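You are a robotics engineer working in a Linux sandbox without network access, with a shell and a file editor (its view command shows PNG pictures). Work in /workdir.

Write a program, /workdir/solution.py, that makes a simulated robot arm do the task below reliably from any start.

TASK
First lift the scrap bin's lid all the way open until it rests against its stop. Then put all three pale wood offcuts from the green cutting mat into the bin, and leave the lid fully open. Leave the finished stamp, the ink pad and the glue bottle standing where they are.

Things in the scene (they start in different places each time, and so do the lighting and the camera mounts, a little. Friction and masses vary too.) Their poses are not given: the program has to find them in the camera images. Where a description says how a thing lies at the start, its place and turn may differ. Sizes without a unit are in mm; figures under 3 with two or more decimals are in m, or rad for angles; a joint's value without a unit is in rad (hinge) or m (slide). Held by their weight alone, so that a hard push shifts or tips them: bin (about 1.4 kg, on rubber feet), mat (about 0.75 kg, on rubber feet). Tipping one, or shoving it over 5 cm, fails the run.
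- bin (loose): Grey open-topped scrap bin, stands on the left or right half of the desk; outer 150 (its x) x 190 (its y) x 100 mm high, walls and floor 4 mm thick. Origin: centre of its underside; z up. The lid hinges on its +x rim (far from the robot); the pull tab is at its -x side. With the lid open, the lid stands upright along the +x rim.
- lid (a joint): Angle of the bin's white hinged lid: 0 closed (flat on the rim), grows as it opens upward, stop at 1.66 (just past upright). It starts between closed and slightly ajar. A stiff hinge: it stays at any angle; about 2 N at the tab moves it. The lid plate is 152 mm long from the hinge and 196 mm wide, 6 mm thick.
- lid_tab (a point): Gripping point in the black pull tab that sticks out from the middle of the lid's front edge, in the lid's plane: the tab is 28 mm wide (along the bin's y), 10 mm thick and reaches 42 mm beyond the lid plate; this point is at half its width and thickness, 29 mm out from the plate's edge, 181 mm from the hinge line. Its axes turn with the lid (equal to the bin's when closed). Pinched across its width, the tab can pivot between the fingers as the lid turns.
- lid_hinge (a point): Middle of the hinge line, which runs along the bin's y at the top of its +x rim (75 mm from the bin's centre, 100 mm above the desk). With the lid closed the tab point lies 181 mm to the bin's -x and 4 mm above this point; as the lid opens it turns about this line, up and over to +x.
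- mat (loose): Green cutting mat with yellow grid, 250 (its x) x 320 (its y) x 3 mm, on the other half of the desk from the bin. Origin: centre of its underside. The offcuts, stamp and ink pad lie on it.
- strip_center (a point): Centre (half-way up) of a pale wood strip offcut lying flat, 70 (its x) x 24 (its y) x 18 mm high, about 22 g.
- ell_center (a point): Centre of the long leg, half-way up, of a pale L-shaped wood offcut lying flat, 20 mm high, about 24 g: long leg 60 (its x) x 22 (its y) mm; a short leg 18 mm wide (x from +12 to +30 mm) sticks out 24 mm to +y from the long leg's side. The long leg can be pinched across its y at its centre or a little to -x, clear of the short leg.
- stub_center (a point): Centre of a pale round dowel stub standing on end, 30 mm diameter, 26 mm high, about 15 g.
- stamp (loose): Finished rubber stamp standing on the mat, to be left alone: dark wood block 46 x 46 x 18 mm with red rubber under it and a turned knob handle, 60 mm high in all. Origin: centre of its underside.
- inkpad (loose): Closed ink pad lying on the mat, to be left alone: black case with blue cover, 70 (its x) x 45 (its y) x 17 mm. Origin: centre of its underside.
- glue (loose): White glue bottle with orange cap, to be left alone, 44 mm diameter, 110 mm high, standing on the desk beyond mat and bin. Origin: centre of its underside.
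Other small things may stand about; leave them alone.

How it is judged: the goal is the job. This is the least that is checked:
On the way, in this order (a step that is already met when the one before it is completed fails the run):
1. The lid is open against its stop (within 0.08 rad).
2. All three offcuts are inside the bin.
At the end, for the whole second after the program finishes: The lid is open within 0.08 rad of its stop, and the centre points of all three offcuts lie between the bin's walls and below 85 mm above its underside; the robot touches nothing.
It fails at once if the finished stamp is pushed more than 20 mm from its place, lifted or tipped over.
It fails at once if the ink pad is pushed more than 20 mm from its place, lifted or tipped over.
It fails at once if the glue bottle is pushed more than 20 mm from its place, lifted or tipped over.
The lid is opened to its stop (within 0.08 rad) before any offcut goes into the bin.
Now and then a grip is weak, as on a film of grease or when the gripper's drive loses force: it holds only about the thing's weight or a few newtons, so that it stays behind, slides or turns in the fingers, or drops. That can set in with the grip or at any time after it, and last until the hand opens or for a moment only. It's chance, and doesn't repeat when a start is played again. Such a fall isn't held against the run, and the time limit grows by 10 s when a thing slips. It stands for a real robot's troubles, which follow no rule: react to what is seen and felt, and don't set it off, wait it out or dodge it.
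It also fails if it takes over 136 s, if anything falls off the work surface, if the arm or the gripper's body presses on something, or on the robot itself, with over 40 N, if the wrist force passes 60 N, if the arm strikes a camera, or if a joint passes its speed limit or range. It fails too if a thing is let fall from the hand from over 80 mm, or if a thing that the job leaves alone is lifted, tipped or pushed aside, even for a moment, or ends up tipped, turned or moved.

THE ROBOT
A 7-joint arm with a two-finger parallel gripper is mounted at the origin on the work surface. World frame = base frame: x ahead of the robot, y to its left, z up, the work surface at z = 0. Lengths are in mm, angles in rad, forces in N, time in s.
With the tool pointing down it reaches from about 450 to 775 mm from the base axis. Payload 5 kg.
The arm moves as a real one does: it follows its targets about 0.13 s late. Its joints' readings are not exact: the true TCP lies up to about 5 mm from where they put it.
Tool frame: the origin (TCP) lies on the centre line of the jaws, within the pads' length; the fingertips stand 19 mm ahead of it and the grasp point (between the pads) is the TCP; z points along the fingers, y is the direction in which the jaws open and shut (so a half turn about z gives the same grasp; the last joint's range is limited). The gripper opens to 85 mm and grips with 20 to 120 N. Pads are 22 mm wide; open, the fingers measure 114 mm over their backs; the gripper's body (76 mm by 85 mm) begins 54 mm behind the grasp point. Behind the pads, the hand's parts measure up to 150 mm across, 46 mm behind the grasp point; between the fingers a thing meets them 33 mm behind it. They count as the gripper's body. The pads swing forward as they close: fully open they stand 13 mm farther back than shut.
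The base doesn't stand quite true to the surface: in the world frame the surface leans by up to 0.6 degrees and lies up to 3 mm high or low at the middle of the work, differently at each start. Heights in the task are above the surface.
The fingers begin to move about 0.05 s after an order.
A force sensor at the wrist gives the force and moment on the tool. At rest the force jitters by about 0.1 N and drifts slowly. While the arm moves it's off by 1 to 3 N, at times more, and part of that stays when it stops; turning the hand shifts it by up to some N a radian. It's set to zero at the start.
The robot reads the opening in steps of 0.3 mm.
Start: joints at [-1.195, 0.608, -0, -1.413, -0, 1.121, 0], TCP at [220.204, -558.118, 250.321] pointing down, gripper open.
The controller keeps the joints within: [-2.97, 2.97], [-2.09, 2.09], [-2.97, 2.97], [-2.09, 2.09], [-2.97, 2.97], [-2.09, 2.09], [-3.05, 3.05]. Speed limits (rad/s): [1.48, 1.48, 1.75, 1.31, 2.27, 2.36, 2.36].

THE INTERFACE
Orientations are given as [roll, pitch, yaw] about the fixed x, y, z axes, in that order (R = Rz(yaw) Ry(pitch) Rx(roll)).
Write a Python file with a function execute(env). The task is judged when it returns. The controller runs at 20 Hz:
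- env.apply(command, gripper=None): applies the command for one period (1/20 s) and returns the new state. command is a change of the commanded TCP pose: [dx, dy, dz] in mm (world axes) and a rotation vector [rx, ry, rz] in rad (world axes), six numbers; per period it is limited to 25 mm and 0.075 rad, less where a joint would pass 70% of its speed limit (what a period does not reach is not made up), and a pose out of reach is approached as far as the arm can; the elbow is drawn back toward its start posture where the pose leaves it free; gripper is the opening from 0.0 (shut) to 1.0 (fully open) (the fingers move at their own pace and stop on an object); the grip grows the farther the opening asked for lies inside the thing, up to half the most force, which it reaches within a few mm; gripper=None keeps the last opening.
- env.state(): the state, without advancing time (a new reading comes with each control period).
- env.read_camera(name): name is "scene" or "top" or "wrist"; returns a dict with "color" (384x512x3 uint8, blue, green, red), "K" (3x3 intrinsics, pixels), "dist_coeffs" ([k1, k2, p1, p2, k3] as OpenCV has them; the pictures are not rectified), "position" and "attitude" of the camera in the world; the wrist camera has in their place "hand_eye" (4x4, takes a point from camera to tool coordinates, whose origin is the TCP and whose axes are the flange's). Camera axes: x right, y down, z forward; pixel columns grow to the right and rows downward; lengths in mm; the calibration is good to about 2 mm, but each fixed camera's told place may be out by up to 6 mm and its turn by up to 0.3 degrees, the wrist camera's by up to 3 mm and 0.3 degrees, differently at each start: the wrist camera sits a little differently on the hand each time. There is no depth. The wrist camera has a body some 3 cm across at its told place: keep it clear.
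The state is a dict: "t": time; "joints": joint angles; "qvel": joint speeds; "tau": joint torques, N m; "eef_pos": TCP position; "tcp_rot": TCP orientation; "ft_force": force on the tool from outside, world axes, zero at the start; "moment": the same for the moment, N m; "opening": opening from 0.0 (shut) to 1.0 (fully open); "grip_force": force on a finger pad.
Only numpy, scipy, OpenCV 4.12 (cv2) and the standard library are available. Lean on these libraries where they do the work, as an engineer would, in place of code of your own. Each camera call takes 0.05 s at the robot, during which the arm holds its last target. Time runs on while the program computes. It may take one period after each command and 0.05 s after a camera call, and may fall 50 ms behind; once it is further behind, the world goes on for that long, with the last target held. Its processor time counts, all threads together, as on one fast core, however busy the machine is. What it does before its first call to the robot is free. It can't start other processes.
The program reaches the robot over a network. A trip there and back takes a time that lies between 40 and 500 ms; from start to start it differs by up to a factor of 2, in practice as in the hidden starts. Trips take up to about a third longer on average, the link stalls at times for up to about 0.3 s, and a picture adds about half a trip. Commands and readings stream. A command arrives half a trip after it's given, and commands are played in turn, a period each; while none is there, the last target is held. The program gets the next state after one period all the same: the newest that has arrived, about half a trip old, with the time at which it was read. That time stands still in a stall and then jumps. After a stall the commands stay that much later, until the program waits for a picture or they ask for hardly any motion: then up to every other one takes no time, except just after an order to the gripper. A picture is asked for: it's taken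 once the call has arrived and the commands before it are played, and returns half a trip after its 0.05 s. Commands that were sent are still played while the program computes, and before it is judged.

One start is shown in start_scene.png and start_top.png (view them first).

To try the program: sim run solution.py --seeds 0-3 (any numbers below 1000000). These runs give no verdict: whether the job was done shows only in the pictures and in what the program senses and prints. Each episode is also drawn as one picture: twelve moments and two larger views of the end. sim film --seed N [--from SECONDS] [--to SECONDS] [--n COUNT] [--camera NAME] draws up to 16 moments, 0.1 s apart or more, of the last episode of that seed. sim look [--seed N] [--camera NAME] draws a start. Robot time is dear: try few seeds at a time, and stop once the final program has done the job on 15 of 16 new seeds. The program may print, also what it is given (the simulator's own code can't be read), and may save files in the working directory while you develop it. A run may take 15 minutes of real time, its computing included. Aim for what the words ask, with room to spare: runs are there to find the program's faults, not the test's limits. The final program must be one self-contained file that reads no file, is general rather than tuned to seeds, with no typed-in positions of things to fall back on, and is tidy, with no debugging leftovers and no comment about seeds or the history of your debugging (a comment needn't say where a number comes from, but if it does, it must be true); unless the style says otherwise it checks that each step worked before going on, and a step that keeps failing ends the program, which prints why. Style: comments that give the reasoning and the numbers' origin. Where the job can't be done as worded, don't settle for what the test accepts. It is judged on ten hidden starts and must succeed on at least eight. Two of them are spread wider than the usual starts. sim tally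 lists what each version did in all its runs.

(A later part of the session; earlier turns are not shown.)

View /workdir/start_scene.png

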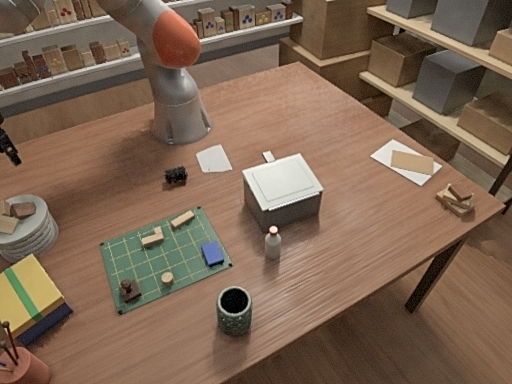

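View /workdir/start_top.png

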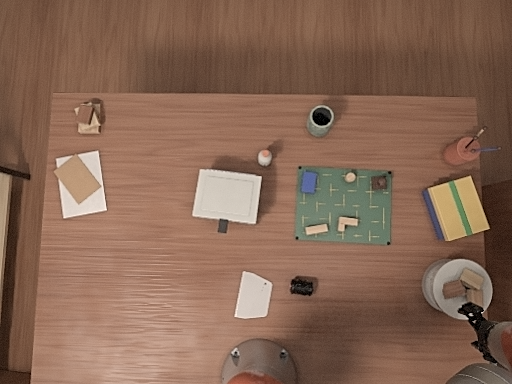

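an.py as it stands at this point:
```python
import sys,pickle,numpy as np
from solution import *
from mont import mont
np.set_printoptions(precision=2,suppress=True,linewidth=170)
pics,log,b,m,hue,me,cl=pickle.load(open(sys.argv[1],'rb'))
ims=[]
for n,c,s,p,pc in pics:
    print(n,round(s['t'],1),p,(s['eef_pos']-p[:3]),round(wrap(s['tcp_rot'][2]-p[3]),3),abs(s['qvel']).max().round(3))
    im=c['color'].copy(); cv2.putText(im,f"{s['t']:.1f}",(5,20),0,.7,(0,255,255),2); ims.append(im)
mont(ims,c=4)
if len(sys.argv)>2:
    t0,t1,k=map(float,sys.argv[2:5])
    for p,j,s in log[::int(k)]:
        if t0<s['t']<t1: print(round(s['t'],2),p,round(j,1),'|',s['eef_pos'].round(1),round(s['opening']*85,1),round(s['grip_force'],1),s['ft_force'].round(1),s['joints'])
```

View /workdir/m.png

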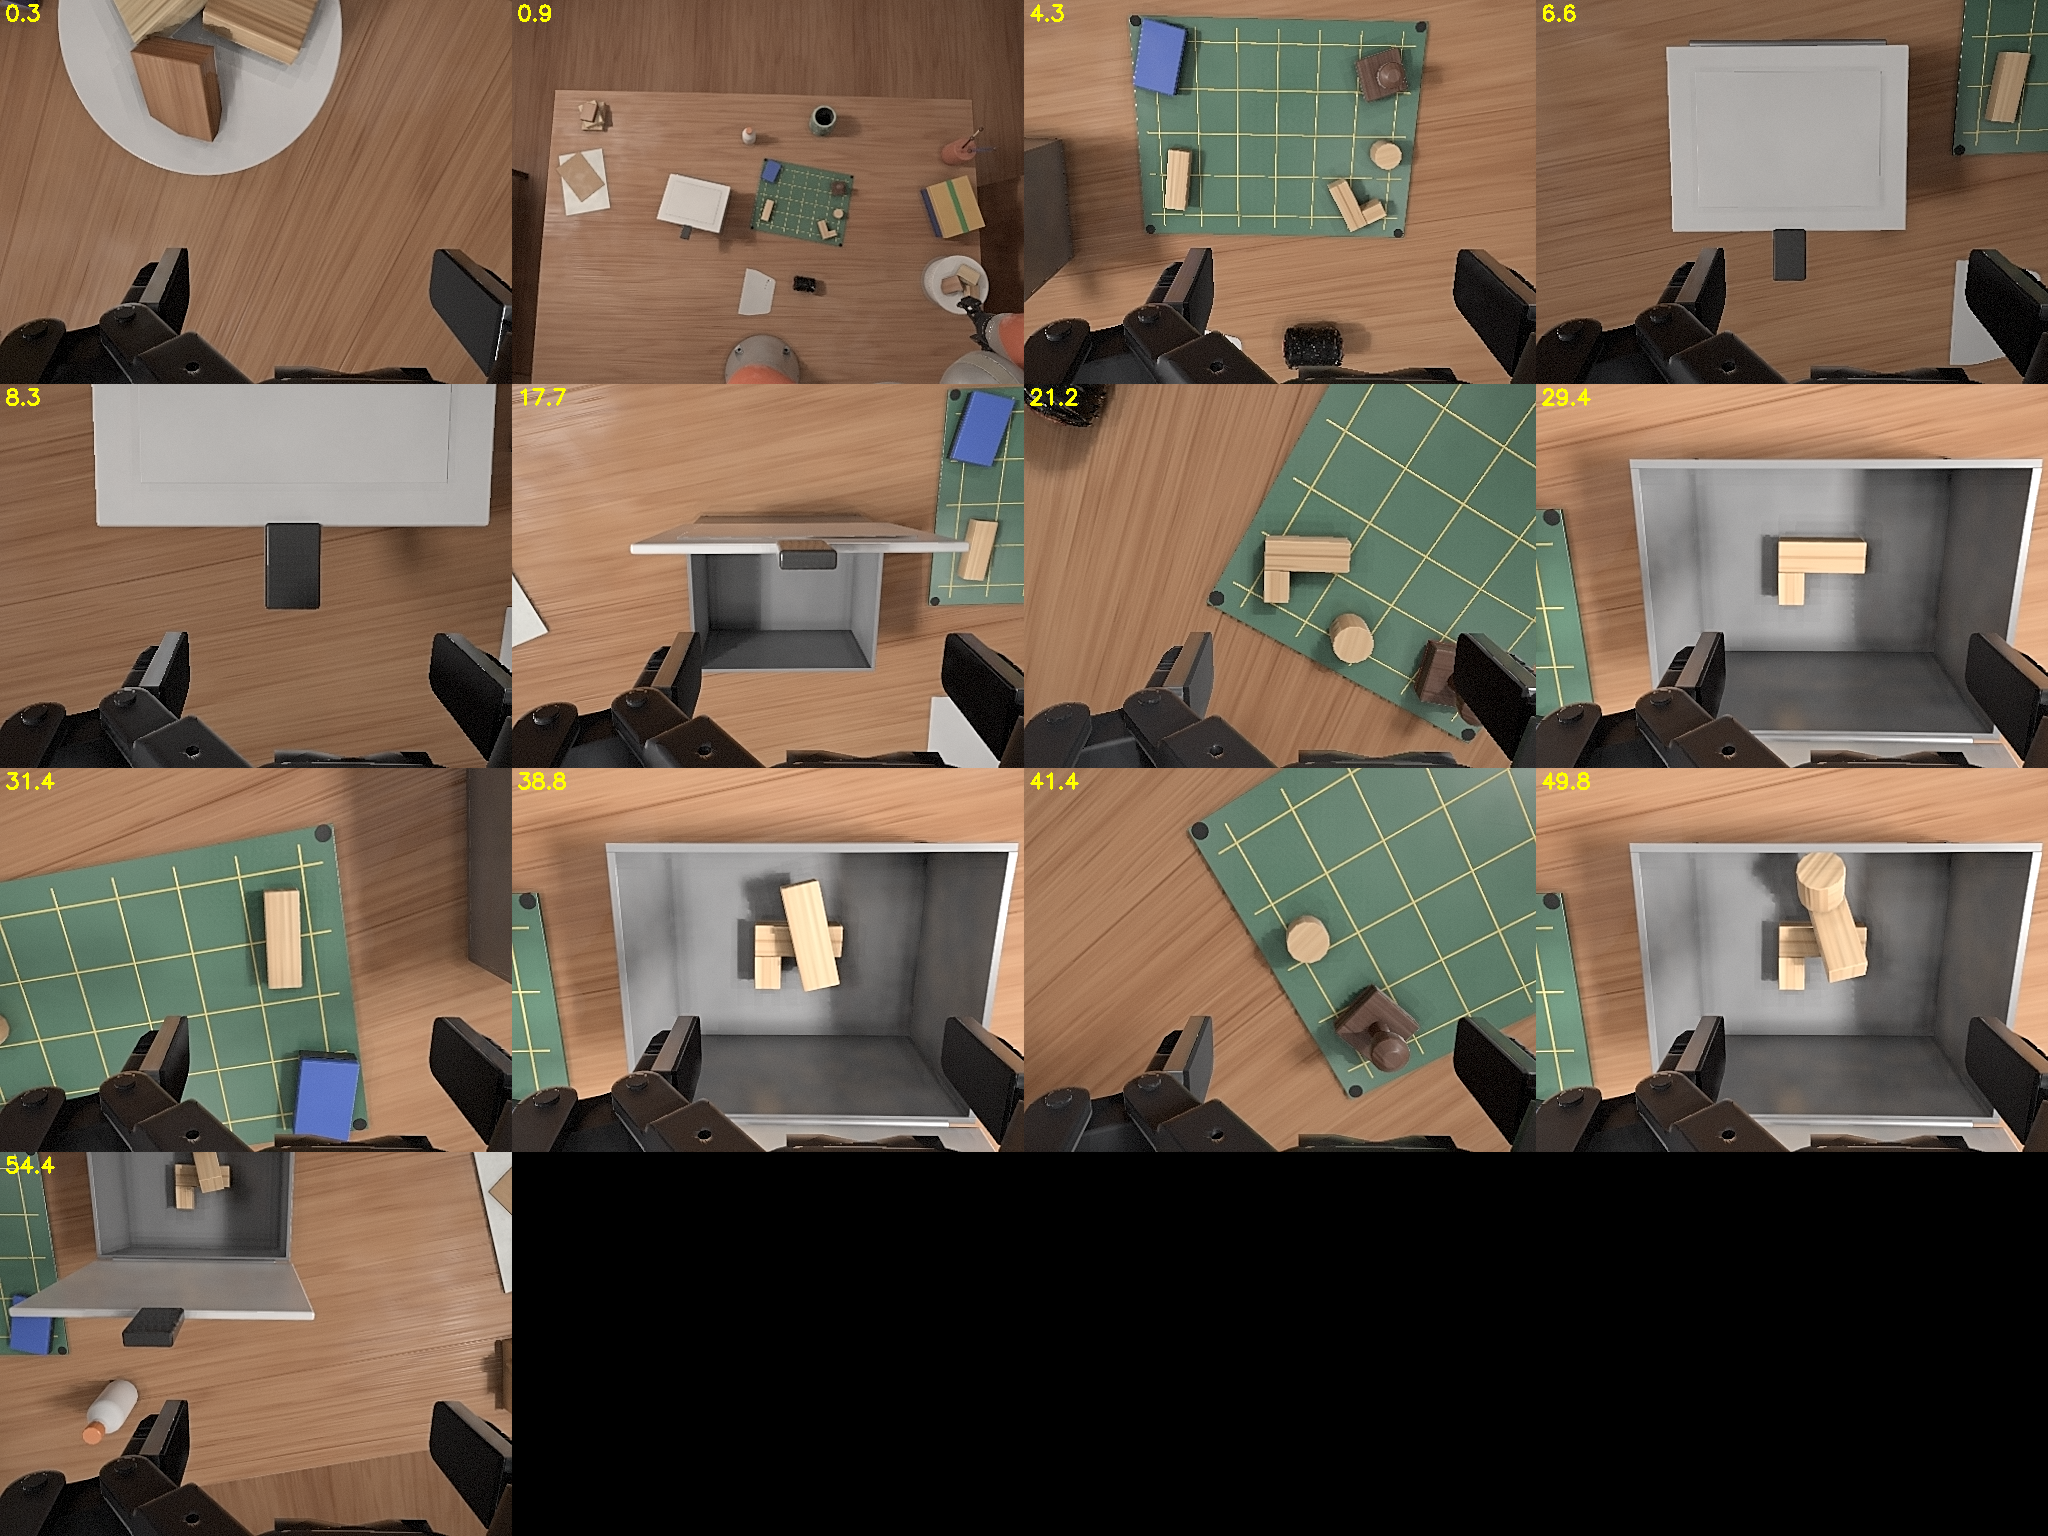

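```bash
cd /workdir; python3 an.py data/r_566_-128.pkl 49.5 55 3 | tail -32; python3 an.py data/r_592_-204.pkl | cut -c1-120;python3 an.py data/r_590_305.pkl 51 56 4| cut -c1-170
```

```text
wrist 31.4 [534.25  -7.4  172.66   2.79   0.  ] [ 0.01  0.   -0.  ] 0.0 0.003
wrist 38.8 [536.47 228.22 172.66   2.94   0.  ] [-0.   -0.02  0.  ] 0.0 0.003
wrist 41.4 [ 527.13 -248.78  172.66    2.44    0.  ] [-0.    0.01 -0.  ] -0.0 0.008
wrist 49.8 [536.47 228.22 172.66   2.94   0.  ] [-0.    0.    0.01] 0.0 0.003
wrist 54.4 [637.48 208.06 377.66   2.94   0.  ] [18.47 71.22  7.01] 0.007 0.002
49.91 [539.29 231.98 176.7    2.94   0.  ] 85.0 | [536.5 228.2 172.7] 85.1 0.0 [-0.7 -0.3 -0.4] [ 0.37  0.67  0.05 -1.53 -0.04  0.94 -2.52]
50.07 [550.12 246.4  192.21   2.94   0.  ] 85.0 | [536.5 228.2 172.7] 85.1 0.0 [-0.4 -0.4 -0.4] [ 0.37  0.67  0.05 -1.53 -0.04  0.94 -2.52]
50.17 [567.23 269.2  216.72   2.94   0.  ] 85.0 | [537.3 229.3 173.8] 85.1 0.0 [-1.2 -1.1 -1.4] [ 0.37  0.67  0.05 -1.53 -0.04  0.94 -2.52]
50.36 [583.56 290.96 240.11   2.94   0.  ] 85.0 | [544.2 238.5 183.7] 85.1 0.0 [-1.5 -1.4 -0.9] [ 0.38  0.68  0.05 -1.49 -0.03  0.98 -2.51]
50.5 [598.25 310.53 261.16   2.94   0.  ] 85.0 | [557.1 255.2 201.7] 85.1 0.0 [-0.9  0.3 -1.3] [ 0.4   0.69  0.04 -1.41 -0.03  1.04 -2.49]
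50.67 [611.36 328.   279.93   2.94   0.  ] 85.0 | [575.6 279.9 228. ] 85.1 0.0 [-0.3 -1.  -0.2] [ 0.43  0.72  0.04 -1.28 -0.03  1.14 -2.47]
50.82 [622.94 343.44 296.53   2.94   0.  ] 85.0 | [591.1 300.5 250.3] 85.1 0.0 [-1.  -0.4 -0.6] [ 0.45  0.75  0.04 -1.17 -0.03  1.22 -2.46]
50.97 [633.04 356.89 311.     2.94   0.  ] 85.0 | [605.  319.1 270.2] 85.1 0.0 [-0.5 -0.8 -0.2] [ 0.46  0.79  0.04 -1.05 -0.03  1.3  -2.44]
51.11 [641.64 368.35 323.32   2.94   0.  ] 85.0 | [616.7 334.7 287.1] 85.1 0.0 [-0.5  0.8 -1.1] [ 0.48  0.83  0.04 -0.94 -0.03  1.38 -2.43]
51.26 [648.76 377.84 333.52   2.94   0.  ] 85.0 | [627.6 349.3 302.8] 85.1 0.0 [-0.6  0.6 -0.4] [ 0.49  0.87  0.04 -0.82 -0.03  1.45 -2.42]
51.41 [654.36 385.29 341.53   2.94   0.  ] 85.0 | [637.1 361.9 316.4] 85.1 0.0 [-0.3 -0.7  0.1] [ 0.5   0.92  0.03 -0.7  -0.03  1.52 -2.42]
51.57 [658.59 390.93 347.59   2.94   0.  ] 85.0 | [645.4 373.1 328.3] 85.1 0.0 [-0.7  0.1  0.2] [ 0.51  0.97  0.03 -0.58 -0.03  1.6  -2.41]
51.71 [661.74 395.13 352.11   2.94   0.  ] 85.0 | [651.5 381.2 337.1] 85.1 0.0 [-0.7 -0.5  0.1] [ 0.52  1.01  0.03 -0.47 -0.03  1.66 -2.41]
51.86 [667.07 401.97 359.85   2.94   0.  ] 85.0 | [656.5 387.9 344.2] 85.1 0.0 [-0.3  0.8  0.3] [ 0.53  1.06  0.03 -0.36 -0.02  1.72 -2.41]
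52.02 [671.28 396.44 370.22   2.94   0.  ] 85.0 | [660.4 393.1 349.9] 85.1 0.0 [-0.   0.1  0.4] [ 0.53  1.12  0.03 -0.23 -0.02  1.79 -2.4 ]
52.14 [671.97 380.79 377.66   2.94   0.  ] 85.0 | [662.4 395.9 352.9] 85.1 0.0 [ 0.8 -0.1 -0.2] [ 0.54  1.17  0.03 -0.12 -0.02  1.85 -2.4 ]
52.32 [668.66 364.24 377.66   2.94   0.  ] 85.0 | [663.1 394.6 359.9] 85.1 0.0 [-1.3  0.6 -0.7] [ 0.54  1.22  0.02 -0.01 -0.02  1.91 -2.41]
52.46 [667.15 356.64 377.66   2.94   0.  ] 85.0 | [664.9 384.5 368.4] 85.1 0.0 [-0.5 -0.8  0.3] [ 0.53  1.25  0.02  0.09 -0.02  1.97 -2.42]
52.59 [664.72 344.47 377.66   2.94   0.  ] 85.0 | [664.8 375.2 371.4] 85.1 0.0 [-0.6  0.4  0.2] [ 0.52  1.3   0.02  0.2  -0.03  2.03 -2.43]
52.75 [661.25 327.12 377.66   2.94   0.  ] 85.0 | [663.9 366.1 371.7] 85.1 0.0 [-1.5 -0.4 -0.4] [ 0.51  1.35  0.03  0.29 -0.04  2.08 -2.45]
52.92 [656.69 304.26 377.66   2.94   0.  ] 85.0 | [666.3 358.  373.2] 85.1 0.0 [-0.2 -0.7 -0.2] [ 0.51  1.35  0.13  0.3  -0.15  2.09 -2.48]
53.07 [650.9  275.28 377.66   2.94   0.  ] 85.0 | [667.9 353.  375.4] 85.1 0.0 [ 0.3 -0.3 -1. ] [ 0.54  1.35  0.3   0.32 -0.34  2.09 -2.52]
53.21 [644.01 240.78 377.66   2.94   0.  ] 85.0 | [668.5 350.1 379.1] 85.1 0.0 [-0.7  0.6  0.1] [ 0.57  1.34  0.47  0.35 -0.54  2.09 -2.56]
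53.36 [639.1  216.16 377.66   2.94   0.  ] 85.0 | [668.1 343.4 383.1] 85.1 0.0 [-0.6  0.5  0. ] [ 0.61  1.34  0.65  0.41 -0.76  2.09 -2.63]
53.52 [637.48 208.06 377.66   2.94   0.  ] 85.0 | [665.6 325.3 386. ] 85.1 0.0 [-0.4  0.9 -0.3] [ 0.66  1.34  0.84  0.52 -1.01  2.09 -2.74]
53.67 [637.48 208.06 377.66   2.94   0.  ] 85.0 | [660.7 299.7 386. ] 85.1 0.0 [-0.3 -0.6  0.4] [ 0.7   1.34  0.95  0.64 -1.19  2.09 -2.85]
53.8 [637.48 208.06 377.66   2.94   0.  ] 85.0 | [657.2 284.4 385.1] 85.1 0.0 [-0.1 -1.  -0.4] [ 0.72  1.34  0.99  0.7  -1.26  2.09 -2.91]
wrist 0.4 [ 220.21 -558.12  250.32   -1.2     0.  ] [-0.    0.01 -0.  ] 0.0 0.003
top 1.0 [ 220.21 -558.12  250.32   -1.2     0.  ] [-0.  0. -0.] 0.0 0.005
wrist 4.5 [ 594.09 -227.89  345.      0.1     0.  ] [-0.    0.02 -0.  ] 0.0 0.014
wrist 6.9 [561.51 119.86 330.    -0.26   0.  ] [-0.01 -0.01 -0.  ] 0.0 0.006
wrist 8.8 [474.62 162.35 199.12  -0.24   0.  ] [ 0.01 -0.01  0.  ] -0.0 0.004
wrist 18.6 [654.14 119.27 360.27  -0.24   0.  ] [ 0.  0. -0.] 0.0 0.003
wrist 21.3 [ 579.68 -176.41  176.83    0.52    0.  ] [0.   0.01 0.  ] 0.0 0.005
wrist 30.8 [575.18 140.11 176.83   2.91   0.  ] [-0.01 -0.   -0.  ] -0.0 0.007
wrist 34.8 [ 613.   -238.38  176.83    0.17    0.  ] [-0.02 -0.06  0.01] -0.0 0.01
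wrist 44.2 [575.18 140.11 176.83   2.91   0.  ] [ 0.02  0.05 -0.01] 0.0 0.005
wrist 46.9 [ 557.54 -336.68  176.83    2.36    0.  ] [-0.03 -0.05 -0.  ] -0.0 0.003
wrist 55.3 [575.18 140.11 176.83   2.91   0.  ] [ 0.02  0.05 -0.  ] 0.0 0.003
wrist 59.9 [675.47 116.68 381.83   2.91   0.  ] [-4.39  7.04 -5.94] 0.0 0.003
wrist 0.3 [ 220.2  -558.11  250.32   -1.19    0.  ] [-0.01 -0.    0.  ] -0.0 0.004
top 0.8 [ 220.2  -558.11  250.32   -1.19    0.  ] [ 0. -0.  0.] 0.0 0.004
wrist 5.4 [584.95 294.03 345.    -0.05   0.  ] [-0.01  0.01  0.01] -0.0 0.021
wrist 7.9 [ 571.86 -124.49  330.      0.26    0.  ] [ 0.01 -0.   -0.  ] -0.0 0.012
wrist 9.8 [ 483.4  -132.01  212.73    0.23    0.  ] [ 0.   -0.01 -0.  ] -0.0 0.005
wrist 19.2 [663.84 -90.1  355.22   0.23   0.  ] [-0.01  0.   -0.  ] 0.0 0.002
wrist 22.7 [511.33 387.77 173.77  -2.09   0.  ] [ 0.01 -0.02  0.  ] -0.0 0.013
wrist 31.1 [ 581.23 -108.86  173.77   -2.91    0.  ] [-0.01  0.01 -0.01] 0.0 0.004
wrist 33.2 [534.32 201.29 173.77  -2.44   0.  ] [-0.01  0.    0.  ] -0.0 0.004
wrist 40.8 [ 581.23 -108.86  173.77   -2.91    0.  ] [ 0.   -0.01  0.  ] -0.0 0.004
wrist 43.4 [578.26 358.3  173.77  -2.18   0.  ] [-0.01  0.02 -0.01] 0.0 0.007
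wrist 51.7 [ 581.23 -108.86  173.77   -2.91    0.  ] [ 0.   -0.04  0.  ] -0.0 0.003
wrist 56.0 [681.59 -85.69 378.77  -2.91   0.  ] [-3.26 -1.47 -4.39] -0.0 0.002
51.02 [ 581.23 -108.86  173.77   -2.91    0.  ] 85.0 | [ 575.1 -110.3  173.8] 85.1 0.0 [-0.8  0.7  0.4] [-0.15  0.67 -0.05 -1.53  0.04  0.94  2.7 ]
51.77 [ 582.32 -110.26  175.27   -2.91    0.  ] 85.0 | [ 581.2 -108.9  173.8] 85.1 0.0 [-1.   0.8 -0.2] [-0.16  0.68 -0.04 -1.5   0.03  0.95  2.71]
51.97 [ 596.69 -128.26  195.08   -2.91    0.  ] 85.0 | [ 581.2 -108.9  173.8] 85.1 0.0 [-1.3  0.5  0. ] [-0.16  0.68 -0.04 -1.5   0.03  0.95  2.71]
52.17 [ 622.12 -160.1   230.12   -2.91    0.  ] 85.0 | [ 584.1 -112.3  177.7] 85.1 0.0 [-1.4  0.4 -0.2] [-0.16  0.69 -0.04 -1.49  0.03  0.97  2.7 ]
52.38 [ 644.81 -188.52  261.4    -2.91    0.  ] 85.0 | [ 598.5 -130.2  197.3] 85.1 0.0 [-1.   2.  -0.9] [-0.19  0.7  -0.04 -1.41  0.03  1.03  2.68]
52.57 [ 664.1  -212.69  288.     -2.91    0.  ] 85.0 | [ 622.2 -159.5  229.4] 85.1 0.0 [-0.9 -0.5  1.1] [-0.23  0.72 -0.04 -1.27  0.03  1.15  2.65]
52.76 [ 680.26 -232.92  310.26   -2.91    0.  ] 85.0 | [ 643.9 -186.8  259.5] 85.1 0.0 [-0.8  0.7 -0.1] [-0.26  0.76 -0.04 -1.12  0.03  1.26  2.62]
52.97 [ 693.41 -249.39  328.38   -2.91    0.  ] 85.0 | [ 664.1 -212.2  287.4] 85.1 0.0 [-0.2  0.5  0.8] [-0.29  0.81 -0.04 -0.96  0.03  1.37  2.59]
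53.17 [ 703.62 -262.18  342.46   -2.91    0.  ] 85.0 | [ 680.9 -233.3  310.6] 85.1 0.0 [-0.3  0.4  0.1] [-0.32  0.87 -0.04 -0.8   0.03  1.47  2.57]
53.36 [ 710.9  -271.29  352.49   -2.91    0.  ] 85.0 | [ 692.9 -248.4  327.3] 85.1 0.0 [-1.2 -0.2 -0. ] [-0.33  0.93 -0.03 -0.65  0.03  1.56  2.56]
53.56 [ 715.84 -277.49  359.31   -2.91    0.  ] 85.0 | [ 703.3 -261.4  341.6] 85.1 0.0 [-0.5  0.9 -0.2] [-0.35  0.99 -0.03 -0.5   0.03  1.65  2.55]
53.77 [ 721.61 -281.23  368.83   -2.91    0.  ] 85.0 | [ 711.2 -271.4  352.6] 85.1 0.0 [-1.1  0.4  0.1] [-0.36  1.06 -0.03 -0.33  0.02  1.74  2.55]
53.97 [ 722.53 -264.78  377.97   -2.91    0.  ] 85.0 | [ 715.9 -277.2  359.1] 85.1 0.0 [-0.5  0.7  0. ] [-0.37  1.14 -0.03 -0.17  0.02  1.83  2.54]
54.17 [ 718.48 -245.44  378.77   -2.91    0.  ] 85.0 | [ 717.7 -276.3  365.1] 85.1 0.0 [-1.3 -0.7 -0.5] [-0.37  1.2  -0.02 -0.03  0.02  1.91  2.55]
54.38 [ 714.78 -229.42  378.77   -2.91    0.  ] 85.0 | [ 718.1 -261.4  373. ] 85.1 0.0 [-0.6  0.3  0.6] [-0.35  1.14 -0.02 -0.14  0.02  1.86  2.56]
54.58 [ 708.36 -201.59  378.77   -2.91    0.  ] 85.0 | [ 715.2 -246.1  374.5] 85.1 0.0 [-1.  -0.5  0.4] [-0.33  1.06 -0.02 -0.29  0.02  1.79  2.58]
54.77 [ 698.72 -159.85  378.77   -2.91    0.  ] 85.0 | [ 711.4 -229.5  374.4] 85.1 0.0 [-0.6 -0.2  0.1] [-0.31  1.   -0.02 -0.41  0.02  1.74  2.6 ]
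54.98 [ 687.   -109.09  378.77   -2.91    0.  ] 85.0 | [ 704.6 -199.7  374.5] 85.1 0.0 [-1.2 -0.  -0. ] [-0.27  0.92 -0.02 -0.55  0.02  1.67  2.63]
55.16 [681.59 -85.69 378.77  -2.91   0.  ] 85.0 | [ 696.2 -162.8  374.5] 85.1 0.0 [-1.3 -0.9 -0.3] [-0.22  0.85 -0.02 -0.68  0.01  1.61  2.68]
55.38 [681.59 -85.69 378.77  -2.91   0.  ] 85.0 | [ 684.2 -110.8  374.6] 85.1 0.0 [-1.2  1.8 -0.1] [-0.15  0.77 -0.01 -0.82  0.01  1.55  2.75]
```

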